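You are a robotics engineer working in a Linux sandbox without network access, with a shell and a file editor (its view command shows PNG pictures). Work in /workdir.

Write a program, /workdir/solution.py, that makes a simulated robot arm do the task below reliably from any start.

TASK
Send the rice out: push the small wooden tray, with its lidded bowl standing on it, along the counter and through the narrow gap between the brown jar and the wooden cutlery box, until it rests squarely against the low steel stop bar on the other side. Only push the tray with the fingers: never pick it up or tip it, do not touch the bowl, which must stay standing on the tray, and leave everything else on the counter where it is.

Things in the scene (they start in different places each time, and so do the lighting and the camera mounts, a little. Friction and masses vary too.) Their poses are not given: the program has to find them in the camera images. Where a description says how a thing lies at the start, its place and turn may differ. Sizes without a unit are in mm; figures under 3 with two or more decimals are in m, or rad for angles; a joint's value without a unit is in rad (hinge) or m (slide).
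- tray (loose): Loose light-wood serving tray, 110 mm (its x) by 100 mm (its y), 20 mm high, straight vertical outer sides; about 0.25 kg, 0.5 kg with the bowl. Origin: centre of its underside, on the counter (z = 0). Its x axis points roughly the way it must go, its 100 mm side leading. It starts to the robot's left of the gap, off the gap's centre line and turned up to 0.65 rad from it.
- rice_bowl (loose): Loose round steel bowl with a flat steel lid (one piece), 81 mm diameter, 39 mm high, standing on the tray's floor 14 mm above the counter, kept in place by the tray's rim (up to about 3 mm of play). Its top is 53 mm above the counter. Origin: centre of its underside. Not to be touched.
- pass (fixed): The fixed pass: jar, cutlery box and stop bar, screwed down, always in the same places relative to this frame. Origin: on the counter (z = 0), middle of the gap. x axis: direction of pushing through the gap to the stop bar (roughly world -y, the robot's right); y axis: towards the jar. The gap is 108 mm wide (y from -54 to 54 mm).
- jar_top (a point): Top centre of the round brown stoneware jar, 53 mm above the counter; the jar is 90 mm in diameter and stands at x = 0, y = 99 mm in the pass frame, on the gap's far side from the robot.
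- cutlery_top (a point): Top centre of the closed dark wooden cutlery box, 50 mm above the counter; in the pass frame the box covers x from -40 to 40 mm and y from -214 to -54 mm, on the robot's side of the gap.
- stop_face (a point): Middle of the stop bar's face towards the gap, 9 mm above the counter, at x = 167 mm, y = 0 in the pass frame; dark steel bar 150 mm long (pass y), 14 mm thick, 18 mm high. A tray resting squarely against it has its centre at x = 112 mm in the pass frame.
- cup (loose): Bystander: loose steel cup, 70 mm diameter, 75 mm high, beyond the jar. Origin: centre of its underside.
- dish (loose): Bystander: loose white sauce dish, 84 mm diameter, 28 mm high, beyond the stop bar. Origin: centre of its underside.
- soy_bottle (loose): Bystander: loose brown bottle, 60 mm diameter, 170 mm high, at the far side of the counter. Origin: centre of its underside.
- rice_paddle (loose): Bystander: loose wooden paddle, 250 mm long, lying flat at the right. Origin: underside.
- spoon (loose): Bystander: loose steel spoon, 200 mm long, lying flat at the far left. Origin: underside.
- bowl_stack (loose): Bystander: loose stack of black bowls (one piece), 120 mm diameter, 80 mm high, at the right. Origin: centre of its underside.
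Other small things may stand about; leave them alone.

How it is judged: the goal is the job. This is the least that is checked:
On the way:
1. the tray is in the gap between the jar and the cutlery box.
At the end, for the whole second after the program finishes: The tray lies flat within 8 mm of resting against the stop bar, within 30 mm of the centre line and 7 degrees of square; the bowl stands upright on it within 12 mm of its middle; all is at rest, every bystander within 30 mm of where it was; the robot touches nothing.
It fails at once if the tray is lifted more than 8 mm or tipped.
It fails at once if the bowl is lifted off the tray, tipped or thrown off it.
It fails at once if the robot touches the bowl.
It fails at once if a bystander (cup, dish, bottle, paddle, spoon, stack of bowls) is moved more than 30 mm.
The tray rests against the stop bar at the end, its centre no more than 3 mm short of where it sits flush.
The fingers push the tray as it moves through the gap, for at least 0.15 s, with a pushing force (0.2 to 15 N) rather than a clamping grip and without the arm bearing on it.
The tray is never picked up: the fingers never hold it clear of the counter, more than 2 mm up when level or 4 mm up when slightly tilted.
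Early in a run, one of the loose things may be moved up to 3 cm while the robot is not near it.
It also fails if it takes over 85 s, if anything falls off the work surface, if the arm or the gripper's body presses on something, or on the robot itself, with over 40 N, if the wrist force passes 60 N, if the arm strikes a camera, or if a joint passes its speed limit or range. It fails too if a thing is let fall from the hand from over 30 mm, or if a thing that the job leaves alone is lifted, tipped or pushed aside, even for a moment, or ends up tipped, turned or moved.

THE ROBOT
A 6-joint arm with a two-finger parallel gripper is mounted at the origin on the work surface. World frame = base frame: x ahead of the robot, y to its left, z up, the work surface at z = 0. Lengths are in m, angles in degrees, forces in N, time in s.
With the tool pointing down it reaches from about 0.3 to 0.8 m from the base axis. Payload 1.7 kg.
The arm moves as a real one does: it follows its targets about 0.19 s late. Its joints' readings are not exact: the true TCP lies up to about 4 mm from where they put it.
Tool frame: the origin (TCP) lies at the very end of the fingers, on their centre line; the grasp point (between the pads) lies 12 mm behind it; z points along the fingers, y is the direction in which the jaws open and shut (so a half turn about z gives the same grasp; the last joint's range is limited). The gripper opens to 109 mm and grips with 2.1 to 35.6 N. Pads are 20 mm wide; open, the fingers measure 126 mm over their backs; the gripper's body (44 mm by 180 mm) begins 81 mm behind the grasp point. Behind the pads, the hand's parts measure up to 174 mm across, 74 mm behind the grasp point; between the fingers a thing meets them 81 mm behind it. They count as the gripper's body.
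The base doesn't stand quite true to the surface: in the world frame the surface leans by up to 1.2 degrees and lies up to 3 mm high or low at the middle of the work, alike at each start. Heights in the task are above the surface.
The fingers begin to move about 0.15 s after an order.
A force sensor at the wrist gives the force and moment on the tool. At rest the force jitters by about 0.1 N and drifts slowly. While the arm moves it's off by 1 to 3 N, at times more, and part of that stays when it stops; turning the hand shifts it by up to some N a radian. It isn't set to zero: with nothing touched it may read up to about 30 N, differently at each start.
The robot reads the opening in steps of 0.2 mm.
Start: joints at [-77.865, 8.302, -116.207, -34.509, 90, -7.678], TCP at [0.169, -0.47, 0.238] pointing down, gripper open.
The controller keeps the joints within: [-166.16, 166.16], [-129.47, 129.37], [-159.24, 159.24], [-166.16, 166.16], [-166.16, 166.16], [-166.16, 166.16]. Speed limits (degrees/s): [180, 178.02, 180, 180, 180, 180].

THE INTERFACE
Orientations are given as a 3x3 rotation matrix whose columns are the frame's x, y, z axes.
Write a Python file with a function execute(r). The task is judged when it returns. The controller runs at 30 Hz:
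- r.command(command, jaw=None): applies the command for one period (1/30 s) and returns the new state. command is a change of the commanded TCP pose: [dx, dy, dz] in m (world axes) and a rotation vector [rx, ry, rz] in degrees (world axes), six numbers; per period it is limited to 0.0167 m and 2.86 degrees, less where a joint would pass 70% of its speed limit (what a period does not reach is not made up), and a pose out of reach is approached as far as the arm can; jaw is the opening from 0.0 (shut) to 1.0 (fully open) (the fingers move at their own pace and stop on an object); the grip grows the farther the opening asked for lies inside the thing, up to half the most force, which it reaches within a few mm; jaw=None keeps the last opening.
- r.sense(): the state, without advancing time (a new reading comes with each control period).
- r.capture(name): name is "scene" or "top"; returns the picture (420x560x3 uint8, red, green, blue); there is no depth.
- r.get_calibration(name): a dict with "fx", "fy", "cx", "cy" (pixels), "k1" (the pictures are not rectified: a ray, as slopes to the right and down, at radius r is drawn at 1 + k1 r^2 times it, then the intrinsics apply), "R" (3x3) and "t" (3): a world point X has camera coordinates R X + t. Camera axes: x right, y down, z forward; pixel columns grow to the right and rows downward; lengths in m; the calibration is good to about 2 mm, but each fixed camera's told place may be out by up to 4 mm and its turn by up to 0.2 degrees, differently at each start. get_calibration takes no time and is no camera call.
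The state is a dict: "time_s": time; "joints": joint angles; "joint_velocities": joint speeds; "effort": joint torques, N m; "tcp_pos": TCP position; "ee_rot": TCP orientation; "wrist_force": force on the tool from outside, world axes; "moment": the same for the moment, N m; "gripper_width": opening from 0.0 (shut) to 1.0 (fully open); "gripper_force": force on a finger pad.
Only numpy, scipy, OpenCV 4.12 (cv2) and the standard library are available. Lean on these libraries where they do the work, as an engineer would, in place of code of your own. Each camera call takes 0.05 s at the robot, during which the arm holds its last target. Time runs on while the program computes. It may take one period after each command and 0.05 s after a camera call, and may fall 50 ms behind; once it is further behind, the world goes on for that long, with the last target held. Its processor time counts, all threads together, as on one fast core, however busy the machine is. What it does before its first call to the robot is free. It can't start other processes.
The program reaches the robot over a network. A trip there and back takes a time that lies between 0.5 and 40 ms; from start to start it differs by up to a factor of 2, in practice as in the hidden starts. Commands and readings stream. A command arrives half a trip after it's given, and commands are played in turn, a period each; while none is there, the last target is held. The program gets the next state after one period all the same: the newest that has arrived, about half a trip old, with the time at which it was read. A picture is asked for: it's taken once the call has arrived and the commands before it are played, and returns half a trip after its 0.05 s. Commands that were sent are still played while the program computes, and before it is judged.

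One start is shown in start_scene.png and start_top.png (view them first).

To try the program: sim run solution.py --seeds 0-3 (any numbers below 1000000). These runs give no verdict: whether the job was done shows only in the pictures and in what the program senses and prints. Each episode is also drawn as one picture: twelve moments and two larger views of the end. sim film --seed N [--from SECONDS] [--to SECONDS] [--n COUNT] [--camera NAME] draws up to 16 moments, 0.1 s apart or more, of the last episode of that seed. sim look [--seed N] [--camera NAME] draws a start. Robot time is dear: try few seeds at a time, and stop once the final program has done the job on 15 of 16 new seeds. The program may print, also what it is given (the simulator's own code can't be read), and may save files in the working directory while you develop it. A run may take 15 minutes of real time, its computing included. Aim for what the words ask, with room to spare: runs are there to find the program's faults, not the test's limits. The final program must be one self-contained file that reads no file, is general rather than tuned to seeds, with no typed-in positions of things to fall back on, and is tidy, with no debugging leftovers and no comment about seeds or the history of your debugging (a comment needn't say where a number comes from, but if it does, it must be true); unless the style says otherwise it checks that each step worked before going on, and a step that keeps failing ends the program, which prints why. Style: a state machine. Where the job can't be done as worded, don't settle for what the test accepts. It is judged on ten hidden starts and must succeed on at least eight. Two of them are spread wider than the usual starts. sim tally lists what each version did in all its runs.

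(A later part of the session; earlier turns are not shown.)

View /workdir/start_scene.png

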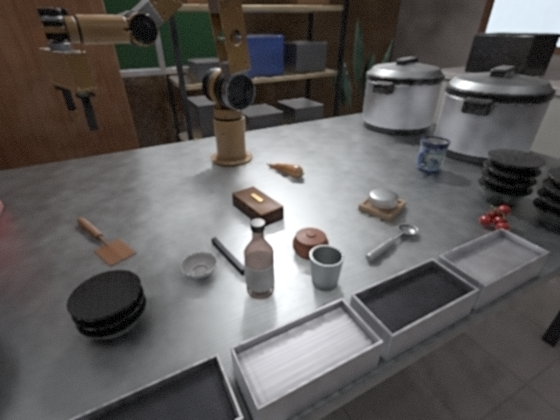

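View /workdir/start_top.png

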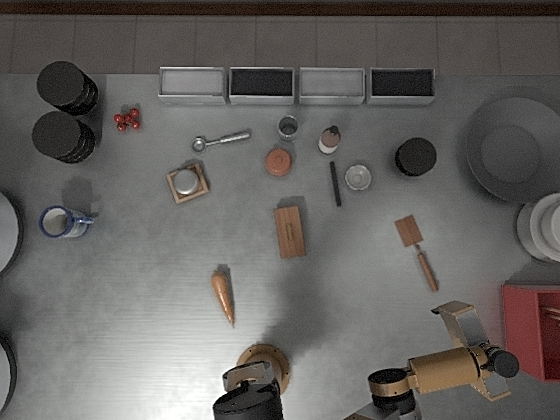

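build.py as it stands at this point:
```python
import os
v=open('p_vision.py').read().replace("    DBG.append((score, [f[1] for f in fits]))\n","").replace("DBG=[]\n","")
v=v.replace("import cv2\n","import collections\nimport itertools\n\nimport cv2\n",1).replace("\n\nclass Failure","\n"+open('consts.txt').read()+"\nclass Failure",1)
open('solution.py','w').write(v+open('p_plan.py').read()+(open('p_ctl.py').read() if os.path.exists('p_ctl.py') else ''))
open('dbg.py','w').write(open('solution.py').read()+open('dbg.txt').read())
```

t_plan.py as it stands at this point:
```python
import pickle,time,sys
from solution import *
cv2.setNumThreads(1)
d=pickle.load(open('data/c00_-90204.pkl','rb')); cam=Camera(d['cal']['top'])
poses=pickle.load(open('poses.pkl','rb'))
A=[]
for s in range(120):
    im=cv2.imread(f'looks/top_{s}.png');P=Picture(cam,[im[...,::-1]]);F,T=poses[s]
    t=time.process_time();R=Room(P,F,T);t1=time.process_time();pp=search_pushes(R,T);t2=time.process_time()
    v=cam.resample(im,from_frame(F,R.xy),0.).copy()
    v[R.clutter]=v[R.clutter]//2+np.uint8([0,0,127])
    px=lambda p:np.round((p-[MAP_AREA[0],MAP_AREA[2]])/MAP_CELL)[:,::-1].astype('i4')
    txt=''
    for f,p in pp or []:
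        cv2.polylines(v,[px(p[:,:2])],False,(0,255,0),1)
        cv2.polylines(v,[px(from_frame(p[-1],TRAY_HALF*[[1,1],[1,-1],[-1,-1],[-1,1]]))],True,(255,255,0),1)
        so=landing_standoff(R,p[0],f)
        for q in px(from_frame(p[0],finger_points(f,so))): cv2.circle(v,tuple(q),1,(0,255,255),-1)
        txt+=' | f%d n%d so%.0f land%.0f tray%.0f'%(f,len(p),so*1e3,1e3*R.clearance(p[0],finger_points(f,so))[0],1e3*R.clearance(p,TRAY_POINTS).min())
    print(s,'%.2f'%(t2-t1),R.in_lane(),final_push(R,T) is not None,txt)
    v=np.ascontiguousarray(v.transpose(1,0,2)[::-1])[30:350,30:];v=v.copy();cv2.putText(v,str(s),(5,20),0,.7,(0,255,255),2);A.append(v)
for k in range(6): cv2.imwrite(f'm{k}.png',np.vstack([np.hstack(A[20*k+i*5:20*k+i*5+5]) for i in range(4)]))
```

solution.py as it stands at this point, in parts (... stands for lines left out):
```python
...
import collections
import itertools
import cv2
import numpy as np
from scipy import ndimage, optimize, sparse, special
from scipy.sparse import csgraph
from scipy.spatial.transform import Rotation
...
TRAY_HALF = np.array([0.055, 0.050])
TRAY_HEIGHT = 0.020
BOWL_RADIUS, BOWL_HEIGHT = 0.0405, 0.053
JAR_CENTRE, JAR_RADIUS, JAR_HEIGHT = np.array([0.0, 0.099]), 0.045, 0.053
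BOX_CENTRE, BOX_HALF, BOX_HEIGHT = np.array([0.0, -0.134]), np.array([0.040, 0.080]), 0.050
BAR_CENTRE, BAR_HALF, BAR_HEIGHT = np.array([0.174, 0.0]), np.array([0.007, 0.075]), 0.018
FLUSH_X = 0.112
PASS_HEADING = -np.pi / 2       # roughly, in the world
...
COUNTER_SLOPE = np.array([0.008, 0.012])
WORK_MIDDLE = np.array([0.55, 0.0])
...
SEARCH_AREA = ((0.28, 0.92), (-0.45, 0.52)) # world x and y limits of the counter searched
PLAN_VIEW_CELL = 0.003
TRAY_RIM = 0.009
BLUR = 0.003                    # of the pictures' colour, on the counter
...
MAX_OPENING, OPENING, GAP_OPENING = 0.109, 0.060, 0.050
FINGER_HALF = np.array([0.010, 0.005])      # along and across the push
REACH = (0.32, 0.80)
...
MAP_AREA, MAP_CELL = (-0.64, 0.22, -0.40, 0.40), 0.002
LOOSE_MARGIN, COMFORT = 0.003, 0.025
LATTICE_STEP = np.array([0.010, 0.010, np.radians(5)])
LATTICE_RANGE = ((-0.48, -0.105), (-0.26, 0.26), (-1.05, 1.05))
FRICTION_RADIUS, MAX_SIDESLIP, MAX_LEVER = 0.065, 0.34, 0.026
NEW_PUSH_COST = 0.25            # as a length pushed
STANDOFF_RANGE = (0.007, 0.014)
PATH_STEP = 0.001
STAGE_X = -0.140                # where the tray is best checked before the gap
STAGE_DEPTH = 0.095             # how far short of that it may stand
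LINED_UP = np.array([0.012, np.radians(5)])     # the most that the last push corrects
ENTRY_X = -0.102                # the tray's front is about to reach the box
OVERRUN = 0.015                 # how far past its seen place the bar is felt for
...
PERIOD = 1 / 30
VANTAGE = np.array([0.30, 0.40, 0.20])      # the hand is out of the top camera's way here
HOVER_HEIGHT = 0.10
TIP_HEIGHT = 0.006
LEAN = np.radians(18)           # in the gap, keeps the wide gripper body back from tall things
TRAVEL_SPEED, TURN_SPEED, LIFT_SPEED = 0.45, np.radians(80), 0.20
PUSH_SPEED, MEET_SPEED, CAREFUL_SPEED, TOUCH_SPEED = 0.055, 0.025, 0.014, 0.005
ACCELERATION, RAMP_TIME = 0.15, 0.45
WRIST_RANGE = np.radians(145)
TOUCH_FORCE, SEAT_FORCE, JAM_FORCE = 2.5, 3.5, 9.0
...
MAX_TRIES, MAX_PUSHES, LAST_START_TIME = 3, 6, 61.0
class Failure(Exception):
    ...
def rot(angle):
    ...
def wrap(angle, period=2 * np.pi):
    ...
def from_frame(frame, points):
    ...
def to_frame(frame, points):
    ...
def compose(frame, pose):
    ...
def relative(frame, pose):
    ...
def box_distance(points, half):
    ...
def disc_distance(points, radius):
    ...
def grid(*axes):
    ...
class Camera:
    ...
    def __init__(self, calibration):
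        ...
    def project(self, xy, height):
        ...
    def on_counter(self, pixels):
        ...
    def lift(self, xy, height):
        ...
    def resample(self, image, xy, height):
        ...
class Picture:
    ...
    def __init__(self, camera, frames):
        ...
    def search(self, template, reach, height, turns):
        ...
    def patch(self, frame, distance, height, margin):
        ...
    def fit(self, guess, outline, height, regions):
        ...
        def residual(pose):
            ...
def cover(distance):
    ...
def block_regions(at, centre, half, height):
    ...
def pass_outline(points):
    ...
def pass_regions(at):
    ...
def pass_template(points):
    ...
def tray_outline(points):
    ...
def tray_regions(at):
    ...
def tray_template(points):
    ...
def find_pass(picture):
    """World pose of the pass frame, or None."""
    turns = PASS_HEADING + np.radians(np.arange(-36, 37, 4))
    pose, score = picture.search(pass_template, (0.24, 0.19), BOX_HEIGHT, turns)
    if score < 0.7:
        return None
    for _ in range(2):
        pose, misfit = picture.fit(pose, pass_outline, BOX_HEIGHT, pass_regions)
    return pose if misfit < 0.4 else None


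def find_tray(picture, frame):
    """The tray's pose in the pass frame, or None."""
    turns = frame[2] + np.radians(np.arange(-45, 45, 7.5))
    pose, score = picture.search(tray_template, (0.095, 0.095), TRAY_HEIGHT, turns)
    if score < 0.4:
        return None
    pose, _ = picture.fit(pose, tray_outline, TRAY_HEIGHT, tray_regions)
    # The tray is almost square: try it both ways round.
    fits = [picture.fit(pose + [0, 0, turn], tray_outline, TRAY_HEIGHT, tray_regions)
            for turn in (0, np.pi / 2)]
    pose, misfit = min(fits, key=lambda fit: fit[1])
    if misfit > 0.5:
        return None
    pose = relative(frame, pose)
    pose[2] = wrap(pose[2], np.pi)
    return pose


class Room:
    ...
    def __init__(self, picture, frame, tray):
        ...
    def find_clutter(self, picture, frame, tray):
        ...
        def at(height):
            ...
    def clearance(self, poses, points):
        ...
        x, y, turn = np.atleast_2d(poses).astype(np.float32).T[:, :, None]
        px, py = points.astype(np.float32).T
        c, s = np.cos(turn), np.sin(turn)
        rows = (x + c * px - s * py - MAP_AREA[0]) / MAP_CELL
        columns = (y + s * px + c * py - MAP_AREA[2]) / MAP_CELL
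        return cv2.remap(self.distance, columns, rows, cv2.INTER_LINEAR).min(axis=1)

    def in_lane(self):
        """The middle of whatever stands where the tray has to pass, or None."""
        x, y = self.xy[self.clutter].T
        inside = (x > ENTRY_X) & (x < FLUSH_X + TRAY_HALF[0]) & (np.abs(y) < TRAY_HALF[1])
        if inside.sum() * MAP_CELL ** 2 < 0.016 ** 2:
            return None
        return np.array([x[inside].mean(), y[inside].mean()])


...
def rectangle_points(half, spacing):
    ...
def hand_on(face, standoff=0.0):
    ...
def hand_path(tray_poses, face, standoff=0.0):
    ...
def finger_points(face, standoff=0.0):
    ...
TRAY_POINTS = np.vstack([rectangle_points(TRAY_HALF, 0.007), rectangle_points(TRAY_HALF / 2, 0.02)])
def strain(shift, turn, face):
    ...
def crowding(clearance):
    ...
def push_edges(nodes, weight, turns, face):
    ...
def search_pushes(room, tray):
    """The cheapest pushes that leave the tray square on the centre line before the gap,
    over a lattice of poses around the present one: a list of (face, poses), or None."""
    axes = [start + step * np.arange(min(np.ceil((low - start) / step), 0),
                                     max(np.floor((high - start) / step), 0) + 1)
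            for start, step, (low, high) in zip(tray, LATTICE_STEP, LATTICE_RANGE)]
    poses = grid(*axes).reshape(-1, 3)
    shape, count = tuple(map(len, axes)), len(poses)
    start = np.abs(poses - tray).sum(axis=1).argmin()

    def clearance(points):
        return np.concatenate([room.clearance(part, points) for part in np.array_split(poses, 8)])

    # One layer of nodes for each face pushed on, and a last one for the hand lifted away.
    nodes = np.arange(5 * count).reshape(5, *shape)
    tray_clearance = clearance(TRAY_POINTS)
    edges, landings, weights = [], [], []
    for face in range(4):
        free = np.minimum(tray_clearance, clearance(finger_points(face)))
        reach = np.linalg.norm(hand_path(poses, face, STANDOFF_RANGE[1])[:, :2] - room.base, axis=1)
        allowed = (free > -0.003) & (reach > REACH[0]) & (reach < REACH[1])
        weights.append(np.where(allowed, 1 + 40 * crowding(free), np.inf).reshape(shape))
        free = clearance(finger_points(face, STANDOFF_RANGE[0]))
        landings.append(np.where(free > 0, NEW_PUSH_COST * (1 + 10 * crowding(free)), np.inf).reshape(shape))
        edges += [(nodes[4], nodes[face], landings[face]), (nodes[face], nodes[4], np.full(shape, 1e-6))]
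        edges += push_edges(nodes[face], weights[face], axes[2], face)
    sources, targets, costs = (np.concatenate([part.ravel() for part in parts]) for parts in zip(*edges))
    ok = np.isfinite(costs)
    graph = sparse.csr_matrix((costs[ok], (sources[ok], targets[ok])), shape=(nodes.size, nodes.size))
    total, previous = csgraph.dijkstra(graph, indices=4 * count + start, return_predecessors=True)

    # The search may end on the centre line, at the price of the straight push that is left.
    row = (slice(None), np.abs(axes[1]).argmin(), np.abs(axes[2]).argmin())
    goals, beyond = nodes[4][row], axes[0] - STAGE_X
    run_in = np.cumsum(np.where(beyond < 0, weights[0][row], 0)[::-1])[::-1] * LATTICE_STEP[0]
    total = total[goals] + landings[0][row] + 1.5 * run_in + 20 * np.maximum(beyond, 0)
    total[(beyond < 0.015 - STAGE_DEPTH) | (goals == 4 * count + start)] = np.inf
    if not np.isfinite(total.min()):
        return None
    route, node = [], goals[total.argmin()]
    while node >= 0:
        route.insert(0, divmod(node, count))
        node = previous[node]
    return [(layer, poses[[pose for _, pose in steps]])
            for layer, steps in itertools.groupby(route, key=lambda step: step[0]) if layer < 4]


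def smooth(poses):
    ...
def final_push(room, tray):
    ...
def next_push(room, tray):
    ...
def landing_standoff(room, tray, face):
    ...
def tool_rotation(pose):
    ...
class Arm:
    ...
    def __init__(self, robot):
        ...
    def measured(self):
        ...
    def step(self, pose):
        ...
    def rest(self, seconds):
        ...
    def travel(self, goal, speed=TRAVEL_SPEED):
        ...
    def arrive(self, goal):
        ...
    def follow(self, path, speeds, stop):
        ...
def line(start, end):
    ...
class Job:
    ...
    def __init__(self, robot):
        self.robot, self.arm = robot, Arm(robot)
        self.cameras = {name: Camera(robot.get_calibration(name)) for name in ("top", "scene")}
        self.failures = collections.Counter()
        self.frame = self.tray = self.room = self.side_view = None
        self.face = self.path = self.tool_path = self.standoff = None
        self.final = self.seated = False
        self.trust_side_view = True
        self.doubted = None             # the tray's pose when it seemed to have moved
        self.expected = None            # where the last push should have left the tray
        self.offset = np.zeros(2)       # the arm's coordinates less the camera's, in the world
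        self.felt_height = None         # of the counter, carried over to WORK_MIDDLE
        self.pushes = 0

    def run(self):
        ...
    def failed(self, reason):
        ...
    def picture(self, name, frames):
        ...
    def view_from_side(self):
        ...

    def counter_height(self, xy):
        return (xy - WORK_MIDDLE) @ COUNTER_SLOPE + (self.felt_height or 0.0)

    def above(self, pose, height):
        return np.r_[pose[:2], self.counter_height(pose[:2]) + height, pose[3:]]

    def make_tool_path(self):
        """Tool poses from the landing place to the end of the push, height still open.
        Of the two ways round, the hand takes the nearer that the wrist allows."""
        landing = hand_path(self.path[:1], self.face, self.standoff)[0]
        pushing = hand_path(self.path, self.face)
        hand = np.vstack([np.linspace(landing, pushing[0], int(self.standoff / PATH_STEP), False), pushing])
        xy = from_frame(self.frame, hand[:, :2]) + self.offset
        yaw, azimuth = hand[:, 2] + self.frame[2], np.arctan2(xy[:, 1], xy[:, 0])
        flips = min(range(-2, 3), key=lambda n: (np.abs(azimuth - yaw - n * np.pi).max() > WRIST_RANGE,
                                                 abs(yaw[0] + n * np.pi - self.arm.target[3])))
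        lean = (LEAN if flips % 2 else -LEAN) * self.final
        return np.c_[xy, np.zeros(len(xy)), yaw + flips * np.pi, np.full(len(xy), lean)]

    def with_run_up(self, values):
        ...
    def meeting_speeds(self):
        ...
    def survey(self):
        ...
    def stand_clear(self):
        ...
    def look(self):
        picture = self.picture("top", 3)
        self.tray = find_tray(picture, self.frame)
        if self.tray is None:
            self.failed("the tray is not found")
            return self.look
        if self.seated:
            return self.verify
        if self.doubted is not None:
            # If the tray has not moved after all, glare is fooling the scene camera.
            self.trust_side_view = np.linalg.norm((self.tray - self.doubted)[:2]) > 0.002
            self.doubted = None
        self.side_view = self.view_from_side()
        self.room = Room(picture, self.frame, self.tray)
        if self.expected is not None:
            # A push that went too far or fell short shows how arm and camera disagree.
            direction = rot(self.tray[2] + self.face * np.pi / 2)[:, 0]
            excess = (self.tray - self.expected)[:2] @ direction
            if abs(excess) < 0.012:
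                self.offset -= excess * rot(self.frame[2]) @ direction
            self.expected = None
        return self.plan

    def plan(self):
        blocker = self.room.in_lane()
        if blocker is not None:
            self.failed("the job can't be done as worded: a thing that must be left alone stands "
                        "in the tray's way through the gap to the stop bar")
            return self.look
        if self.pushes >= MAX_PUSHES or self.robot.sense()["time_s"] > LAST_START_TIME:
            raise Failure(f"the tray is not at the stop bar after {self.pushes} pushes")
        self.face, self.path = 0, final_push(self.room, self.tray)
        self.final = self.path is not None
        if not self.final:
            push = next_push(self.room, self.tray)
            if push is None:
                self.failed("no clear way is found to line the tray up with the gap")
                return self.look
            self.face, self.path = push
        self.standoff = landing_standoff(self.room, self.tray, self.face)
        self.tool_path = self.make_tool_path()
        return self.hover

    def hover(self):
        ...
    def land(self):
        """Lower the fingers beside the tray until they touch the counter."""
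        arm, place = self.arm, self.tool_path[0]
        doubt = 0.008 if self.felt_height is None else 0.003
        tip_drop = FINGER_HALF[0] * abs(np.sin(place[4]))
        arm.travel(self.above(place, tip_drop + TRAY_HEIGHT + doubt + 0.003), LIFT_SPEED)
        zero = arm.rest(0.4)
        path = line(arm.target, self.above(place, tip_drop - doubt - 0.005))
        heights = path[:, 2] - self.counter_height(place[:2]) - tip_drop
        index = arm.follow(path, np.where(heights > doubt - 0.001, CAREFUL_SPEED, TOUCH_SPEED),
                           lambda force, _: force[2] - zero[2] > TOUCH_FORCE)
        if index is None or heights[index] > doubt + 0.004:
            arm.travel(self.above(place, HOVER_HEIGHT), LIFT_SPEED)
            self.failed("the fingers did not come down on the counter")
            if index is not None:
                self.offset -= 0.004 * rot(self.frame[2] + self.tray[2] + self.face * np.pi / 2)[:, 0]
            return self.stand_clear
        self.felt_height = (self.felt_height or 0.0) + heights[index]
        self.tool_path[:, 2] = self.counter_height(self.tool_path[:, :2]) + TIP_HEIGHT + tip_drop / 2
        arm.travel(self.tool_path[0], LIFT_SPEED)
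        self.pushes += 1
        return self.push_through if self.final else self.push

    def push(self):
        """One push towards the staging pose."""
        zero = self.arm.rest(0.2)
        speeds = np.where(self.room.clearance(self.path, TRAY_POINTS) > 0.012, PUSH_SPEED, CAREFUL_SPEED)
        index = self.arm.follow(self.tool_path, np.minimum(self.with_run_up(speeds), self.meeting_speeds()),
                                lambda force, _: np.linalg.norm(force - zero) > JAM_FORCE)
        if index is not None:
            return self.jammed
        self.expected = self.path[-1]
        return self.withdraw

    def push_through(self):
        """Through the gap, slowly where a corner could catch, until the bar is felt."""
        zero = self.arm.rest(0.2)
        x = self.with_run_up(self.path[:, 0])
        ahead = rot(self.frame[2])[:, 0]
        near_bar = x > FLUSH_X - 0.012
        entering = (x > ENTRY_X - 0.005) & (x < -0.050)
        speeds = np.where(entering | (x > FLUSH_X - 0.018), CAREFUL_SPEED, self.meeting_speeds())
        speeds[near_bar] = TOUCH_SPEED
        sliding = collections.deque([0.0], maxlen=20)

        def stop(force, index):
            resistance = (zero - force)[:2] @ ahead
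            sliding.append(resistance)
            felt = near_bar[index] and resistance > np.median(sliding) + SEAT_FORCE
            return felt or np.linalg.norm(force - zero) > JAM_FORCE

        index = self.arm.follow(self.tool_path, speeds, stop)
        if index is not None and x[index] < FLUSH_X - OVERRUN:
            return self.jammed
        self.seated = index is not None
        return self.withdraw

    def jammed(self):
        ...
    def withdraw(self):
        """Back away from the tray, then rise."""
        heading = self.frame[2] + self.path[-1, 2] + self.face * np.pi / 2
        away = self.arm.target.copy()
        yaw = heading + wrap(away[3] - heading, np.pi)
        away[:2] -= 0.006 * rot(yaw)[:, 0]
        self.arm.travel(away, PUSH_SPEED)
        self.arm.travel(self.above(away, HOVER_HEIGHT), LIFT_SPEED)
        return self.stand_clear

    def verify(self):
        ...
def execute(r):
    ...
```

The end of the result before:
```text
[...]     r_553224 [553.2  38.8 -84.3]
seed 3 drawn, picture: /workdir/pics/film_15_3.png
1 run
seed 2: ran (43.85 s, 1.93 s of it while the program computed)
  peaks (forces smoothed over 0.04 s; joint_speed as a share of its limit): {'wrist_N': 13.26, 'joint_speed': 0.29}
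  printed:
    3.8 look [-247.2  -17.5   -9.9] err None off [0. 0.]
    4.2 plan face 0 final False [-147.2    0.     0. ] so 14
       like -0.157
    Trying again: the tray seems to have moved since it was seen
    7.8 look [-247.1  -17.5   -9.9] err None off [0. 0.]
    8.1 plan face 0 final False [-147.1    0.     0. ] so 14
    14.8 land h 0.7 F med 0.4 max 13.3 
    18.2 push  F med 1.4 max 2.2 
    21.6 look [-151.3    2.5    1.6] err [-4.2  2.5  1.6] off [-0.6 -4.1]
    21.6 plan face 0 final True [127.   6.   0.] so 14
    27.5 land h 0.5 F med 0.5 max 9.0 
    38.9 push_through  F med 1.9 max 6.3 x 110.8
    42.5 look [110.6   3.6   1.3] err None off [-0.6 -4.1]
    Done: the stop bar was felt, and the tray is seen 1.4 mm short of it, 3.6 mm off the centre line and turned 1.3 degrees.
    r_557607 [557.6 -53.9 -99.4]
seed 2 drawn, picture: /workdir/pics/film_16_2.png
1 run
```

```bash
cd /workdir; python - <<'E'
p=open('p_ctl.py').read()
a=p.index("            # A push that went too far");b=p.index("        return self.plan")
p=p[:a]+'''            self.learn_offset(self.tray - self.expected)
            self.expected = None
'''+p[b:]
p=p.replace('''    def make_tool_path(self):''','''    def push_direction(self):
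        """In the world, for the tray as last seen."""
        return rot(self.frame[2] + self.tray[2] + self.face * np.pi / 2)[:, 0]

    def learn_offset(self, error):
        """A push that went a little too far, fell short or left the tray a little askew
        shows how arm and camera disagree."""
        excess = rot(self.frame[2]) @ error[:2] @ self.push_direction()
        if abs(excess) < 0.012 and abs(error[2]) < np.radians(2.5):
            self.offset -= excess * self.push_direction()
            self.yaw_offset -= 0.7 * error[2]

    def make_tool_path(self):''')
p=p.replace('''        self.felt_height = None  ''','''        self.yaw_offset = 0.0
        self.felt_height = None  ''')
p=p.replace("yaw, azimuth = hand[:, 2] + self.frame[2], np","yaw, azimuth = hand[:, 2] + self.frame[2] + self.yaw_offset, np")
p=p.replace('''            if index is not None:
                self.offset -= 0.004 * rot(self.frame[2] + self.tray[2] + self.face * np.pi / 2)[:, 0]
''','''            if index is not None:       # most likely on the tray's rim: keep further back
                self.offset -= 0.004 * self.push_direction()
''')
p=p.replace('''        blocker = self.room.in_lane()
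        if blocker is not None:
''','''        if self.room.lane_is_blocked():
''').replace('''            self.failed("the job can't be done as worded: a thing that must be left alone stands "
                        "in the tray's way through the gap to the stop bar")''','''            self.failed("a thing that must be left alone stands in the tray's way to the stop bar, "
                        "so the job can't be done as worded")''')
p=p.replace('''        heading = self.frame[2] + self.path[-1, 2] + self.face * np.pi / 2
        away = self.arm.target.copy()
        yaw = heading + wrap(away[3] - heading, np.pi)
        away[:2] -= 0.006 * rot(yaw)[:, 0]
''','''        away = self.arm.target.copy()
        half_turns = np.round((away[3] - self.tool_path[0, 3]) / np.pi)
        away[:2] -= 0.006 * rot(away[3] - self.tool_path[0, 3]) @ self.push_direction()
''').replace("        half_turns = np.round((away[3] - self.tool_path[0, 3]) / np.pi)\n","")
p=p.replace('''        hand = np.vstack([np.linspace(landing, pushing[0], int(self.standoff / PATH_STEP), False), pushing])
''','''        run_up = np.linspace(landing, pushing[0], int(self.standoff / PATH_STEP), endpoint=False)
        hand = np.vstack([run_up, pushing])
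''').replace("(x < -0.050)","(x < 0.005 - TRAY_HALF[0])")
open('p_ctl.py','w').write(p)
p=open('p_plan.py').read()
p=p.replace('''    def in_lane(self):
        """The middle of whatever stands where the tray has to pass, or None."""''','''    def lane_is_blocked(self):
        """Whether something stands where the tray has to pass."""''').replace('''        if inside.sum() * MAP_CELL ** 2 < 0.016 ** 2:
            return None
        return np.array([x[inside].mean(), y[inside].mean()])
''','''        return inside.sum() * MAP_CELL ** 2 > 0.016 ** 2
''').replace("20 * np.maximum(beyond","6 * np.maximum(beyond")
open('p_plan.py','w').write(p)
E
sed -i 's/R.in_lane()/R.lane_is_blocked()/' t_plan.py; python build.py; python -m pyflakes solution.py; cat solution.py | sed -n '1,75p;455,800p'; OMP_NUM_THREADS=1 python t_plan.py > plan.txt; awk -F'|' '{print NF-1}' plan.txt | sort | uniq -c; grep -v "False False" plan.txt; grep -E "land(-|[0-9] |1[0-9] )|tray(-|[0-9]( |$)|1[0-9]( |$))|\|.*\|.*\|" plan.txt
```

```text
"""Push the rice tray through the gap between jar and cutlery box, up to the stop bar.

The top camera finds the pass, the tray and whatever else stands about. A search
over two-finger pushes brings the tray in front of the gap, looking again after
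every push. One straight push then takes it to the bar, which is found by touch.

Planar poses are (x, y, turn) in m and rad, in the pass frame unless named world.
"""
import collections
import itertools

import cv2
import numpy as np
from scipy import ndimage, optimize, sparse, special
from scipy.sparse import csgraph
from scipy.spatial.transform import Rotation

# Things, from the task description.
TRAY_HALF = np.array([0.055, 0.050])
TRAY_HEIGHT = 0.020
BOWL_RADIUS, BOWL_HEIGHT = 0.0405, 0.053
JAR_CENTRE, JAR_RADIUS, JAR_HEIGHT = np.array([0.0, 0.099]), 0.045, 0.053
BOX_CENTRE, BOX_HALF, BOX_HEIGHT = np.array([0.0, -0.134]), np.array([0.040, 0.080]), 0.050
BAR_CENTRE, BAR_HALF, BAR_HEIGHT = np.array([0.174, 0.0]), np.array([0.007, 0.075]), 0.018
FLUSH_X = 0.112
PASS_HEADING = -np.pi / 2       # roughly, in the world

# The counter's lean in the world frame, measured by touching it at four places.
# Its height is felt anew before every push.
COUNTER_SLOPE = np.array([0.008, 0.012])
WORK_MIDDLE = np.array([0.55, 0.0])

# Vision.
SEARCH_AREA = ((0.28, 0.92), (-0.45, 0.52)) # world x and y limits of the counter searched
PLAN_VIEW_CELL = 0.003
TRAY_RIM = 0.009
BLUR = 0.003                    # of the pictures' colour, on the counter

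# Hand. The fingers point down, a little apart, and push with their edges.
MAX_OPENING, OPENING, GAP_OPENING = 0.109, 0.060, 0.050
FINGER_HALF = np.array([0.010, 0.005])      # along and across the push
REACH = (0.32, 0.80)

# Planning.
MAP_AREA, MAP_CELL = (-0.64, 0.22, -0.40, 0.40), 0.002
LOOSE_MARGIN, COMFORT = 0.003, 0.025
LATTICE_STEP = np.array([0.010, 0.010, np.radians(5)])
LATTICE_RANGE = ((-0.48, -0.105), (-0.26, 0.26), (-1.05, 1.05))
FRICTION_RADIUS, MAX_SIDESLIP, MAX_LEVER = 0.065, 0.34, 0.026
NEW_PUSH_COST = 0.25            # as a length pushed
STANDOFF_RANGE = (0.007, 0.014)
PATH_STEP = 0.001
STAGE_X = -0.140                # where the tray is best checked before the gap
STAGE_DEPTH = 0.095             # how far short of that it may stand
LINED_UP = np.array([0.012, np.radians(5)])     # the most that the last push corrects
ENTRY_X = -0.102                # the tray's front is about to reach the box
OVERRUN = 0.015                 # how far past its seen place the bar is felt for

# Motion.
PERIOD = 1 / 30
VANTAGE = np.array([0.30, 0.40, 0.20])      # the hand is out of the top camera's way here
HOVER_HEIGHT = 0.10
TIP_HEIGHT = 0.006
LEAN = np.radians(18)           # in the gap, keeps the wide gripper body back from tall things
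TRAVEL_SPEED, TURN_SPEED, LIFT_SPEED = 0.45, np.radians(80), 0.20
PUSH_SPEED, MEET_SPEED, CAREFUL_SPEED, TOUCH_SPEED = 0.055, 0.025, 0.014, 0.005
ACCELERATION, RAMP_TIME = 0.15, 0.45
WRIST_RANGE = np.radians(145)
TOUCH_FORCE, SEAT_FORCE, JAM_FORCE = 2.5, 3.5, 9.0

# Giving up.
MAX_TRIES, MAX_PUSHES, LAST_START_TIME = 3, 6, 61.0


class Failure(Exception):
def final_push(room, tray):
    """The tray's path through the gap to the bar, or None if it isn't lined up for that."""
    if tray[0] < STAGE_X - STAGE_DEPTH or np.any(np.abs(tray[1:]) > LINED_UP):
        return None
    if tray[0] > ENTRY_X + 0.012:       # its front is past the box's corner already
        return smooth(np.array([tray, [FLUSH_X + OVERRUN, tray[1], 0]]))
    square = np.array([max(ENTRY_X, tray[0] + 0.010), 0, 0])
    step = square - tray
    if strain(step[:2] @ rot(tray[2] / 2), step[2], 0) > 0.7:
        return None
    path = smooth(np.array([tray, square, [FLUSH_X + OVERRUN, 0, 0]]))
    run_in = np.vstack([tray, path[path[:, 0] < ENTRY_X]])
    return path if room.clearance(run_in, TRAY_POINTS).min() > 0 else None


def next_push(room, tray):
    """Face and tray path of the next push that lines the tray up, or None."""
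    pushes = search_pushes(room, tray)
    if pushes is None:
        return None
    face, poses = pushes[0]
    if len(pushes) == 1:                # take out what the lattice leaves over
        poses[:, 1:] -= np.linspace(0, 1, len(poses))[:, None] * poses[-1, 1:]
    return face, smooth(poses)


def landing_standoff(room, tray, face):
    """How far from the tray to come down: as far from it as from what lies behind."""
    options = np.linspace(*STANDOFF_RANGE, 8)
    gaps = [min(s, room.clearance(tray, finger_points(face, s))[0] + LOOSE_MARGIN) for s in options]
    return options[np.argmax(gaps)]


# ------------------------------------------------------------------ motion

def tool_rotation(pose):
    return Rotation.from_euler("ZYX", [pose[3], pose[4], np.pi])


class Arm:
    """Streams tool poses (x, y, z, yaw, lean) in the world, the fingers pointing down."""

    def __init__(self, robot):
        self.robot = robot
        self.state = robot.sense()
        self.target = self.measured()
        self.opening = OPENING

    def measured(self):
        yaw, lean, _ = Rotation.from_matrix(self.state["ee_rot"]).as_euler("ZYX")
        return np.r_[self.state["tcp_pos"], yaw, lean]

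    def step(self, pose):
        turn = (tool_rotation(pose) * tool_rotation(self.target).inv()).as_rotvec(degrees=True)
        self.state = self.robot.command([*(pose - self.target)[:3], *turn], self.opening / MAX_OPENING)
        self.target = np.array(pose)
        return np.asarray(self.state["wrist_force"])

    def rest(self, seconds):
        """Hold still, and return the force read at the end."""
        forces = [self.step(self.target) for _ in range(round(seconds / PERIOD))]
        return np.mean(forces[-3:], axis=0)

    def travel(self, goal, speed=TRAVEL_SPEED):
        """A smooth move through free space, swinging round the base."""
        ends = np.array([[np.hypot(*p[:2]), np.arctan2(p[1], p[0]), *p[2:]]
                         for p in (self.target, goal)])
        change = ends[1] - ends[0]
        length = np.linalg.norm(change[:3] * [1, ends[:, 0].max(), 1])
        cruise = max(length / speed, np.linalg.norm(change[3:]) / TURN_SPEED)
        rate = np.convolve(np.ones(int(cruise / PERIOD) + 1), np.hanning(int(RAMP_TIME / PERIOD)))
        for share in np.cumsum(rate) / rate.sum():
            radius, azimuth, *rest = ends[0] + change * share
            self.step(np.r_[radius * np.cos(azimuth), radius * np.sin(azimuth), rest])

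    def arrive(self, goal):
        """Travel to a pose and check that the arm got there."""
        for _ in range(MAX_TRIES):
            self.travel(goal)
            self.rest(0.4)
            error = self.measured() - goal
            error[3] = wrap(error[3])
            if np.linalg.norm(error[:3]) < 0.005 and np.abs(error[3:]).max() < 0.02:
                return
            self.target = goal + error
        raise Failure("the arm does not reach the pose asked of it")

    def follow(self, path, speeds, stop):
        """Move along dense poses at up to the given speeds. When stop(force, index) says so,
        pull back at once to just before where the hand is, and return that place's index.
        Returns None at the path's end."""
        lengths = np.linalg.norm(np.diff(path[:, :3], axis=0), axis=1)
        along = np.r_[0, np.cumsum(lengths)]
        limits = np.r_[TOUCH_SPEED, np.broadcast_to(speeds, len(path))[1:-1], TOUCH_SPEED]
        speeds = np.sqrt((limits ** 2 + 2 * ACCELERATION * np.abs(along[:, None] - along)).min(axis=1))
        times = np.r_[0, np.cumsum(2 * lengths / (speeds[1:] + speeds[:-1]))]
        for now in np.arange(PERIOD, times[-1] + 0.35, PERIOD):
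            force = self.step(np.array([np.interp(now, times, column) for column in path.T]))
            index = np.linalg.norm(path[:, :3] - self.state["tcp_pos"], axis=1).argmin()
            if stop(force, index):
                self.step(path[np.searchsorted(along, along[index] - 0.002)])
                return index
        return None


def line(start, end):
    count = int(np.linalg.norm((end - start)[:3]) / (PATH_STEP / 2)) + 3
    return np.linspace(start, end, count)


# ----------------------------------------------------------- state machine

class Job:
    """Each state is a method that returns the next one."""

    def __init__(self, robot):
        self.robot, self.arm = robot, Arm(robot)
        self.cameras = {name: Camera(robot.get_calibration(name)) for name in ("top", "scene")}
        self.failures = collections.Counter()
        self.frame = self.tray = self.room = self.side_view = None
        self.face = self.path = self.tool_path = self.standoff = None
        self.final = self.seated = False
        self.trust_side_view = True
        self.doubted = None             # the tray's pose when it seemed to have moved
        self.expected = None            # where the last push should have left the tray
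        self.offset = np.zeros(2)       # the arm's coordinates less the camera's, in the world
        self.yaw_offset = 0.0
        self.felt_height = None         # of the counter, carried over to WORK_MIDDLE
        self.pushes = 0

    def run(self):
        state = self.survey
        try:
            while state is not None:
                state = state()
        except Failure as failure:
            print(f"Stopped in state '{state.__name__}': {failure}")

    # Helpers.

    def failed(self, reason):
        """Count a setback, and end the job if it keeps coming."""
        self.failures[reason] += 1
        if self.failures[reason] >= MAX_TRIES:
            raise Failure(f"{reason} ({MAX_TRIES} times)")
        print(f"Trying again: {reason}")

    def picture(self, name, frames):
        return Picture(self.cameras[name], [self.robot.capture(name) for _ in range(frames)])

    def view_from_side(self):
        """The tray's place as the scene camera sees it, below a hovering hand."""
        span = np.arange(-0.075, 0.075, PLAN_VIEW_CELL)
        xy = from_frame(compose(self.frame, self.tray), grid(span, span))
        picture = self.picture("scene", 1)
        return picture.camera.resample(picture.is_warm, xy, TRAY_HEIGHT / 2).ravel()

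    def counter_height(self, xy):
        return (xy - WORK_MIDDLE) @ COUNTER_SLOPE + (self.felt_height or 0.0)

    def above(self, pose, height):
        return np.r_[pose[:2], self.counter_height(pose[:2]) + height, pose[3:]]

    def push_direction(self):
        """In the world, for the tray as last seen."""
        return rot(self.frame[2] + self.tray[2] + self.face * np.pi / 2)[:, 0]

    def learn_offset(self, error):
        """A push that went a little too far, fell short or left the tray a little askew
        shows how arm and camera disagree."""
        excess = rot(self.frame[2]) @ error[:2] @ self.push_direction()
        if abs(excess) < 0.012 and abs(error[2]) < np.radians(2.5):
            self.offset -= excess * self.push_direction()
            self.yaw_offset -= 0.7 * error[2]

    def make_tool_path(self):
        """Tool poses from the landing place to the end of the push, height still open.
        Of the two ways round, the hand takes the nearer that the wrist allows."""
        landing = hand_path(self.path[:1], self.face, self.standoff)[0]
        pushing = hand_path(self.path, self.face)
        run_up = np.linspace(landing, pushing[0], int(self.standoff / PATH_STEP), endpoint=False)
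        hand = np.vstack([run_up, pushing])
        xy = from_frame(self.frame, hand[:, :2]) + self.offset
        yaw, azimuth = hand[:, 2] + self.frame[2] + self.yaw_offset, np.arctan2(xy[:, 1], xy[:, 0])
        flips = min(range(-2, 3), key=lambda n: (np.abs(azimuth - yaw - n * np.pi).max() > WRIST_RANGE,
                                                 abs(yaw[0] + n * np.pi - self.arm.target[3])))
        lean = (LEAN if flips % 2 else -LEAN) * self.final
        return np.c_[xy, np.zeros(len(xy)), yaw + flips * np.pi, np.full(len(xy), lean)]

    def with_run_up(self, values):
        """Values along the tray's path, extended to the tool's longer one."""
        return np.pad(values, (len(self.tool_path) - len(self.path), 0), mode="edge")

    def meeting_speeds(self):
        """Speed limits along the tool's path that let the fingers meet the tray gently."""
        pushed = np.linalg.norm(self.path[:, :2] - self.path[0, :2], axis=1)
        return self.with_run_up(np.where(pushed < 0.008, MEET_SPEED, PUSH_SPEED))

    # States.

    def survey(self):
        """Find the pass, which is fixed, while the arm is still far from it."""
        self.frame = find_pass(self.picture("top", 4))
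        if self.frame is None:
            self.failed("the jar and the cutlery box are not found")
            return self.survey
        return self.stand_clear

    def stand_clear(self):
        azimuth = np.arctan2(VANTAGE[1], VANTAGE[0])
        yaw = np.clip(self.arm.target[3], azimuth - WRIST_RANGE, azimuth + WRIST_RANGE)
        self.arm.travel(np.r_[VANTAGE, yaw, 0.0])
        return self.look

    def look(self):
        picture = self.picture("top", 3)
        self.tray = find_tray(picture, self.frame)
        if self.tray is None:
            self.failed("the tray is not found")
            return self.look
        if self.seated:
            return self.verify
        if self.doubted is not None:
            # If the tray has not moved after all, glare is fooling the scene camera.
            self.trust_side_view = np.linalg.norm((self.tray - self.doubted)[:2]) > 0.002
            self.doubted = None
        self.side_view = self.view_from_side()
        self.room = Room(picture, self.frame, self.tray)
        if self.expected is not None:
            self.learn_offset(self.tray - self.expected)
            self.expected = None
        return self.plan

    def plan(self):
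        if self.room.lane_is_blocked():
            self.failed("a thing that must be left alone stands in the tray's way to the stop bar, "
                        "so the job can't be done as worded")
            return self.look
        if self.pushes >= MAX_PUSHES or self.robot.sense()["time_s"] > LAST_START_TIME:
            raise Failure(f"the tray is not at the stop bar after {self.pushes} pushes")
        self.face, self.path = 0, final_push(self.room, self.tray)
        self.final = self.path is not None
        if not self.final:
            push = next_push(self.room, self.tray)
            if push is None:
                self.failed("no clear way is found to line the tray up with the gap")
                return self.look
            self.face, self.path = push
        self.standoff = landing_standoff(self.room, self.tray, self.face)
        self.tool_path = self.make_tool_path()
        return self.hover

    def hover(self):
        """Go above the landing place, and check that the tray is still where it was seen."""
        self.arm.opening = GAP_OPENING if self.final else OPENING
        self.arm.arrive(self.above(self.tool_path[0], HOVER_HEIGHT))
        if self.trust_side_view and np.corrcoef(self.side_view, self.view_from_side())[0, 1] < 0.96:
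            self.failed("the tray seems to have moved since it was seen")
            self.doubted = self.tray
            return self.stand_clear
        return self.land

    def land(self):
        """Lower the fingers beside the tray until they touch the counter."""
        arm, place = self.arm, self.tool_path[0]
        doubt = 0.008 if self.felt_height is None else 0.003
        tip_drop = FINGER_HALF[0] * abs(np.sin(place[4]))
        arm.travel(self.above(place, tip_drop + TRAY_HEIGHT + doubt + 0.003), LIFT_SPEED)
        zero = arm.rest(0.4)
        path = line(arm.target, self.above(place, tip_drop - doubt - 0.005))
        heights = path[:, 2] - self.counter_height(place[:2]) - tip_drop
        index = arm.follow(path, np.where(heights > doubt - 0.001, CAREFUL_SPEED, TOUCH_SPEED),
                           lambda force, _: force[2] - zero[2] > TOUCH_FORCE)
        if index is None or heights[index] > doubt + 0.004:
            arm.travel(self.above(place, HOVER_HEIGHT), LIFT_SPEED)
            self.failed("the fingers did not come down on the counter")
            if index is not None:       # most likely on the tray's rim: keep further back
                self.offset -= 0.004 * self.push_direction()
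            return self.stand_clear
        self.felt_height = (self.felt_height or 0.0) + heights[index]
        self.tool_path[:, 2] = self.counter_height(self.tool_path[:, :2]) + TIP_HEIGHT + tip_drop / 2
        arm.travel(self.tool_path[0], LIFT_SPEED)
        self.pushes += 1
        return self.push_through if self.final else self.push

    def push(self):
        """One push towards the staging pose."""
        zero = self.arm.rest(0.2)
        speeds = np.where(self.room.clearance(self.path, TRAY_POINTS) > 0.012, PUSH_SPEED, CAREFUL_SPEED)
        index = self.arm.follow(self.tool_path, np.minimum(self.with_run_up(speeds), self.meeting_speeds()),
                                lambda force, _: np.linalg.norm(force - zero) > JAM_FORCE)
        if index is not None:
            return self.jammed
        self.expected = self.path[-1]
        return self.withdraw

    def push_through(self):
        """Through the gap, slowly where a corner could catch, until the bar is felt."""
        zero = self.arm.rest(0.2)
        x = self.with_run_up(self.path[:, 0])
        ahead = rot(self.frame[2])[:, 0]
        near_bar = x > FLUSH_X - 0.012
        entering = (x > ENTRY_X - 0.005) & (x < 0.005 - TRAY_HALF[0])
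        speeds = np.where(entering | (x > FLUSH_X - 0.018), CAREFUL_SPEED, self.meeting_speeds())
        speeds[near_bar] = TOUCH_SPEED
        sliding = collections.deque([0.0], maxlen=20)

        def stop(force, index):
            resistance = (zero - force)[:2] @ ahead
            sliding.append(resistance)
            felt = near_bar[index] and resistance > np.median(sliding) + SEAT_FORCE
            return felt or np.linalg.norm(force - zero) > JAM_FORCE

        index = self.arm.follow(self.tool_path, speeds, stop)
        if index is not None and x[index] < FLUSH_X - OVERRUN:
            return self.jammed
        self.seated = index is not None
        return self.withdraw

    def jammed(self):
        self.withdraw()
        self.failed("the tray has caught on something")
        return self.stand_clear

    def withdraw(self):
        """Back away from the tray, then rise."""
        away = self.arm.target.copy()
        away[:2] -= 0.006 * rot(away[3] - self.tool_path[0, 3]) @ self.push_direction()
        self.arm.travel(away, PUSH_SPEED)
        self.arm.travel(self.above(away, HOVER_HEIGHT), LIFT_SPEED)
        return self.stand_clear

    def verify(self):
        """Touch has shown that the tray is flush. The picture confirms it, to about a pixel."""
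        short, aside, turn = FLUSH_X - self.tray[0], self.tray[1], np.degrees(self.tray[2])
        if short < 0.004 and abs(aside) < 0.015 and abs(turn) < 3:
            print(f"Done: the stop bar was felt, and the tray is seen {1000 * short:.1f} mm short of "
                  f"it, {1000 * aside:.1f} mm off the centre line and turned {turn:.1f} degrees.")
            return None
        self.failed("the tray does not rest squarely against the stop bar")
        self.seated = False
        return self.look


def execute(r):
    cv2.setNumThreads(1)
     86 1
     34 2
0 0.56 True False  | f0 n11 so14 land102 tray39
20 0.48 False True  | f0 n3 so14 land93 tray46
8 0.53 False False  | f0 n2 so14 land32 tray13 | f3 n12 so12 land8 tray13
23 0.47 False False  | f3 n2 so14 land14 tray47
32 0.57 False False  | f3 n6 so14 land12 tray44
51 0.44 False False  | f3 n6 so14 land14 tray38
68 0.42 False False  | f1 n2 so14 land94 tray27 | f3 n3 so14 land15 tray27
72 0.37 False False  | f2 n4 so14 land13 tray34
118 0.43 False False  | f0 n4 so14 land44 tray33 | f3 n2 so14 land15 tray45
```

```bash
cd /workdir; python - <<'E'
s=open('solution.py').read()
def R(a,b):
    global s
    assert a in s,a
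    s=s.replace(a,b)
R("misfit < 0.4 else","misfit < 0.55 else");R("misfit > 0.5:","misfit > 0.6:")
R("0.52)) # world x and y limits of the counter searched","0.52))    # world x and y limits of the search")
R("FRICTION_RADIUS, MAX_SIDESLIP, MAX_LEVER = 0.065, 0.34, 0.026\n","""FRICTION_RADIUS = 0.065         # the tray's friction moment over its friction force
MAX_SIDESLIP = 0.34             # sideways over forward motion
MAX_LEVER = 0.026               # of the pushing force from the middle between the fingers
""")
R("STANDOFF_RANGE = (0.007, 0.014)","STANDOFF_RANGE = (0.007, 0.014)     # between fingers and tray on coming down")
R("""        landings.append(np.where(free > 0, NEW_PUSH_COST * (1 + 10 * crowding(free)), np.inf).reshape(shape))
        edges += [(nodes[4], nodes[face], landings[face]), (nodes[face], nodes[4], np.full(shape, 1e-6))]
""","""        landing = np.where(free > 0, NEW_PUSH_COST * (1 + 10 * crowding(free)), np.inf)
        landings.append(landing.reshape(shape))
        edges.append((nodes[4], nodes[face], landings[face]))
        edges.append((nodes[face], nodes[4], np.full(shape, 1e-6)))
""")
R("""        speeds = np.where(self.room.clearance(self.path, TRAY_POINTS) > 0.012, PUSH_SPEED, CAREFUL_SPEED)
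        index = self.arm.follow(self.tool_path, np.minimum(self.with_run_up(speeds), self.meeting_speeds()),
""","""        tight = self.with_run_up(self.room.clearance(self.path, TRAY_POINTS) < 0.012)
        index = self.arm.follow(self.tool_path, np.where(tight, CAREFUL_SPEED, self.meeting_speeds()),
""")
R("One push towards the staging pose.","One push that lines the tray up with the gap.")
R("One straight push then","One last push then")
open('solution.py','w').write(s)
E
mkdir -p dev; mv build.py p_*.py consts.txt f1.py f2.py e1.py cap.py v*.py m*.png v*.png dev/; cat solution.py dbg.txt > dbg.py; sim run solution.py --seeds 2000-2003
```

```text
seed 2000: ran (38.54 s, 0.81 s of it while the program computed)
  peaks (forces smoothed over 0.04 s; joint_speed as a share of its limit): {'wrist_N': 22.01, 'joint_speed': 0.63}
  printed:
    Done: the stop bar was felt, and the tray is seen 0.7 mm short of it, 0.7 mm off the centre line and turned 0.4 degrees.
seed 2001: ran (52.18 s, 1.37 s of it while the program computed)
  peaks (forces smoothed over 0.04 s; joint_speed as a share of its limit): {'wrist_N': 14.87, 'joint_speed': 0.55}
  printed:
    Done: the stop bar was felt, and the tray is seen 0.5 mm short of it, 0.5 mm off the centre line and turned 0.2 degrees.
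seed 2002: ran (40.07 s, 0.79 s of it while the program computed)
  peaks (forces smoothed over 0.04 s; joint_speed as a share of its limit): {'wrist_N': 9.3, 'joint_speed': 0.29}
  printed:
    Done: the stop bar was felt, and the tray is seen 0.1 mm short of it, 2.3 mm off the centre line and turned -0.1 degrees.
seed 2003: ran (53.18 s, 1.21 s of it while the program computed)
  peaks (forces smoothed over 0.04 s; joint_speed as a share of its limit): {'wrist_N': 19.33, 'joint_speed': 0.41}
  printed:
    Done: the stop bar was felt, and the tray is seen -0.6 mm short of it, 0.8 mm off the centre line and turned -0.2 degrees.
seed 2000 drawn, picture: /workdir/pics/film_20_2000.png
seed 2001 drawn, picture: /workdir/pics/film_20_2001.png
seed 2002 drawn, picture: /workdir/pics/film_20_2002.png
seed 2003 drawn, picture: /workdir/pics/film_20_2003.png
4 run
```

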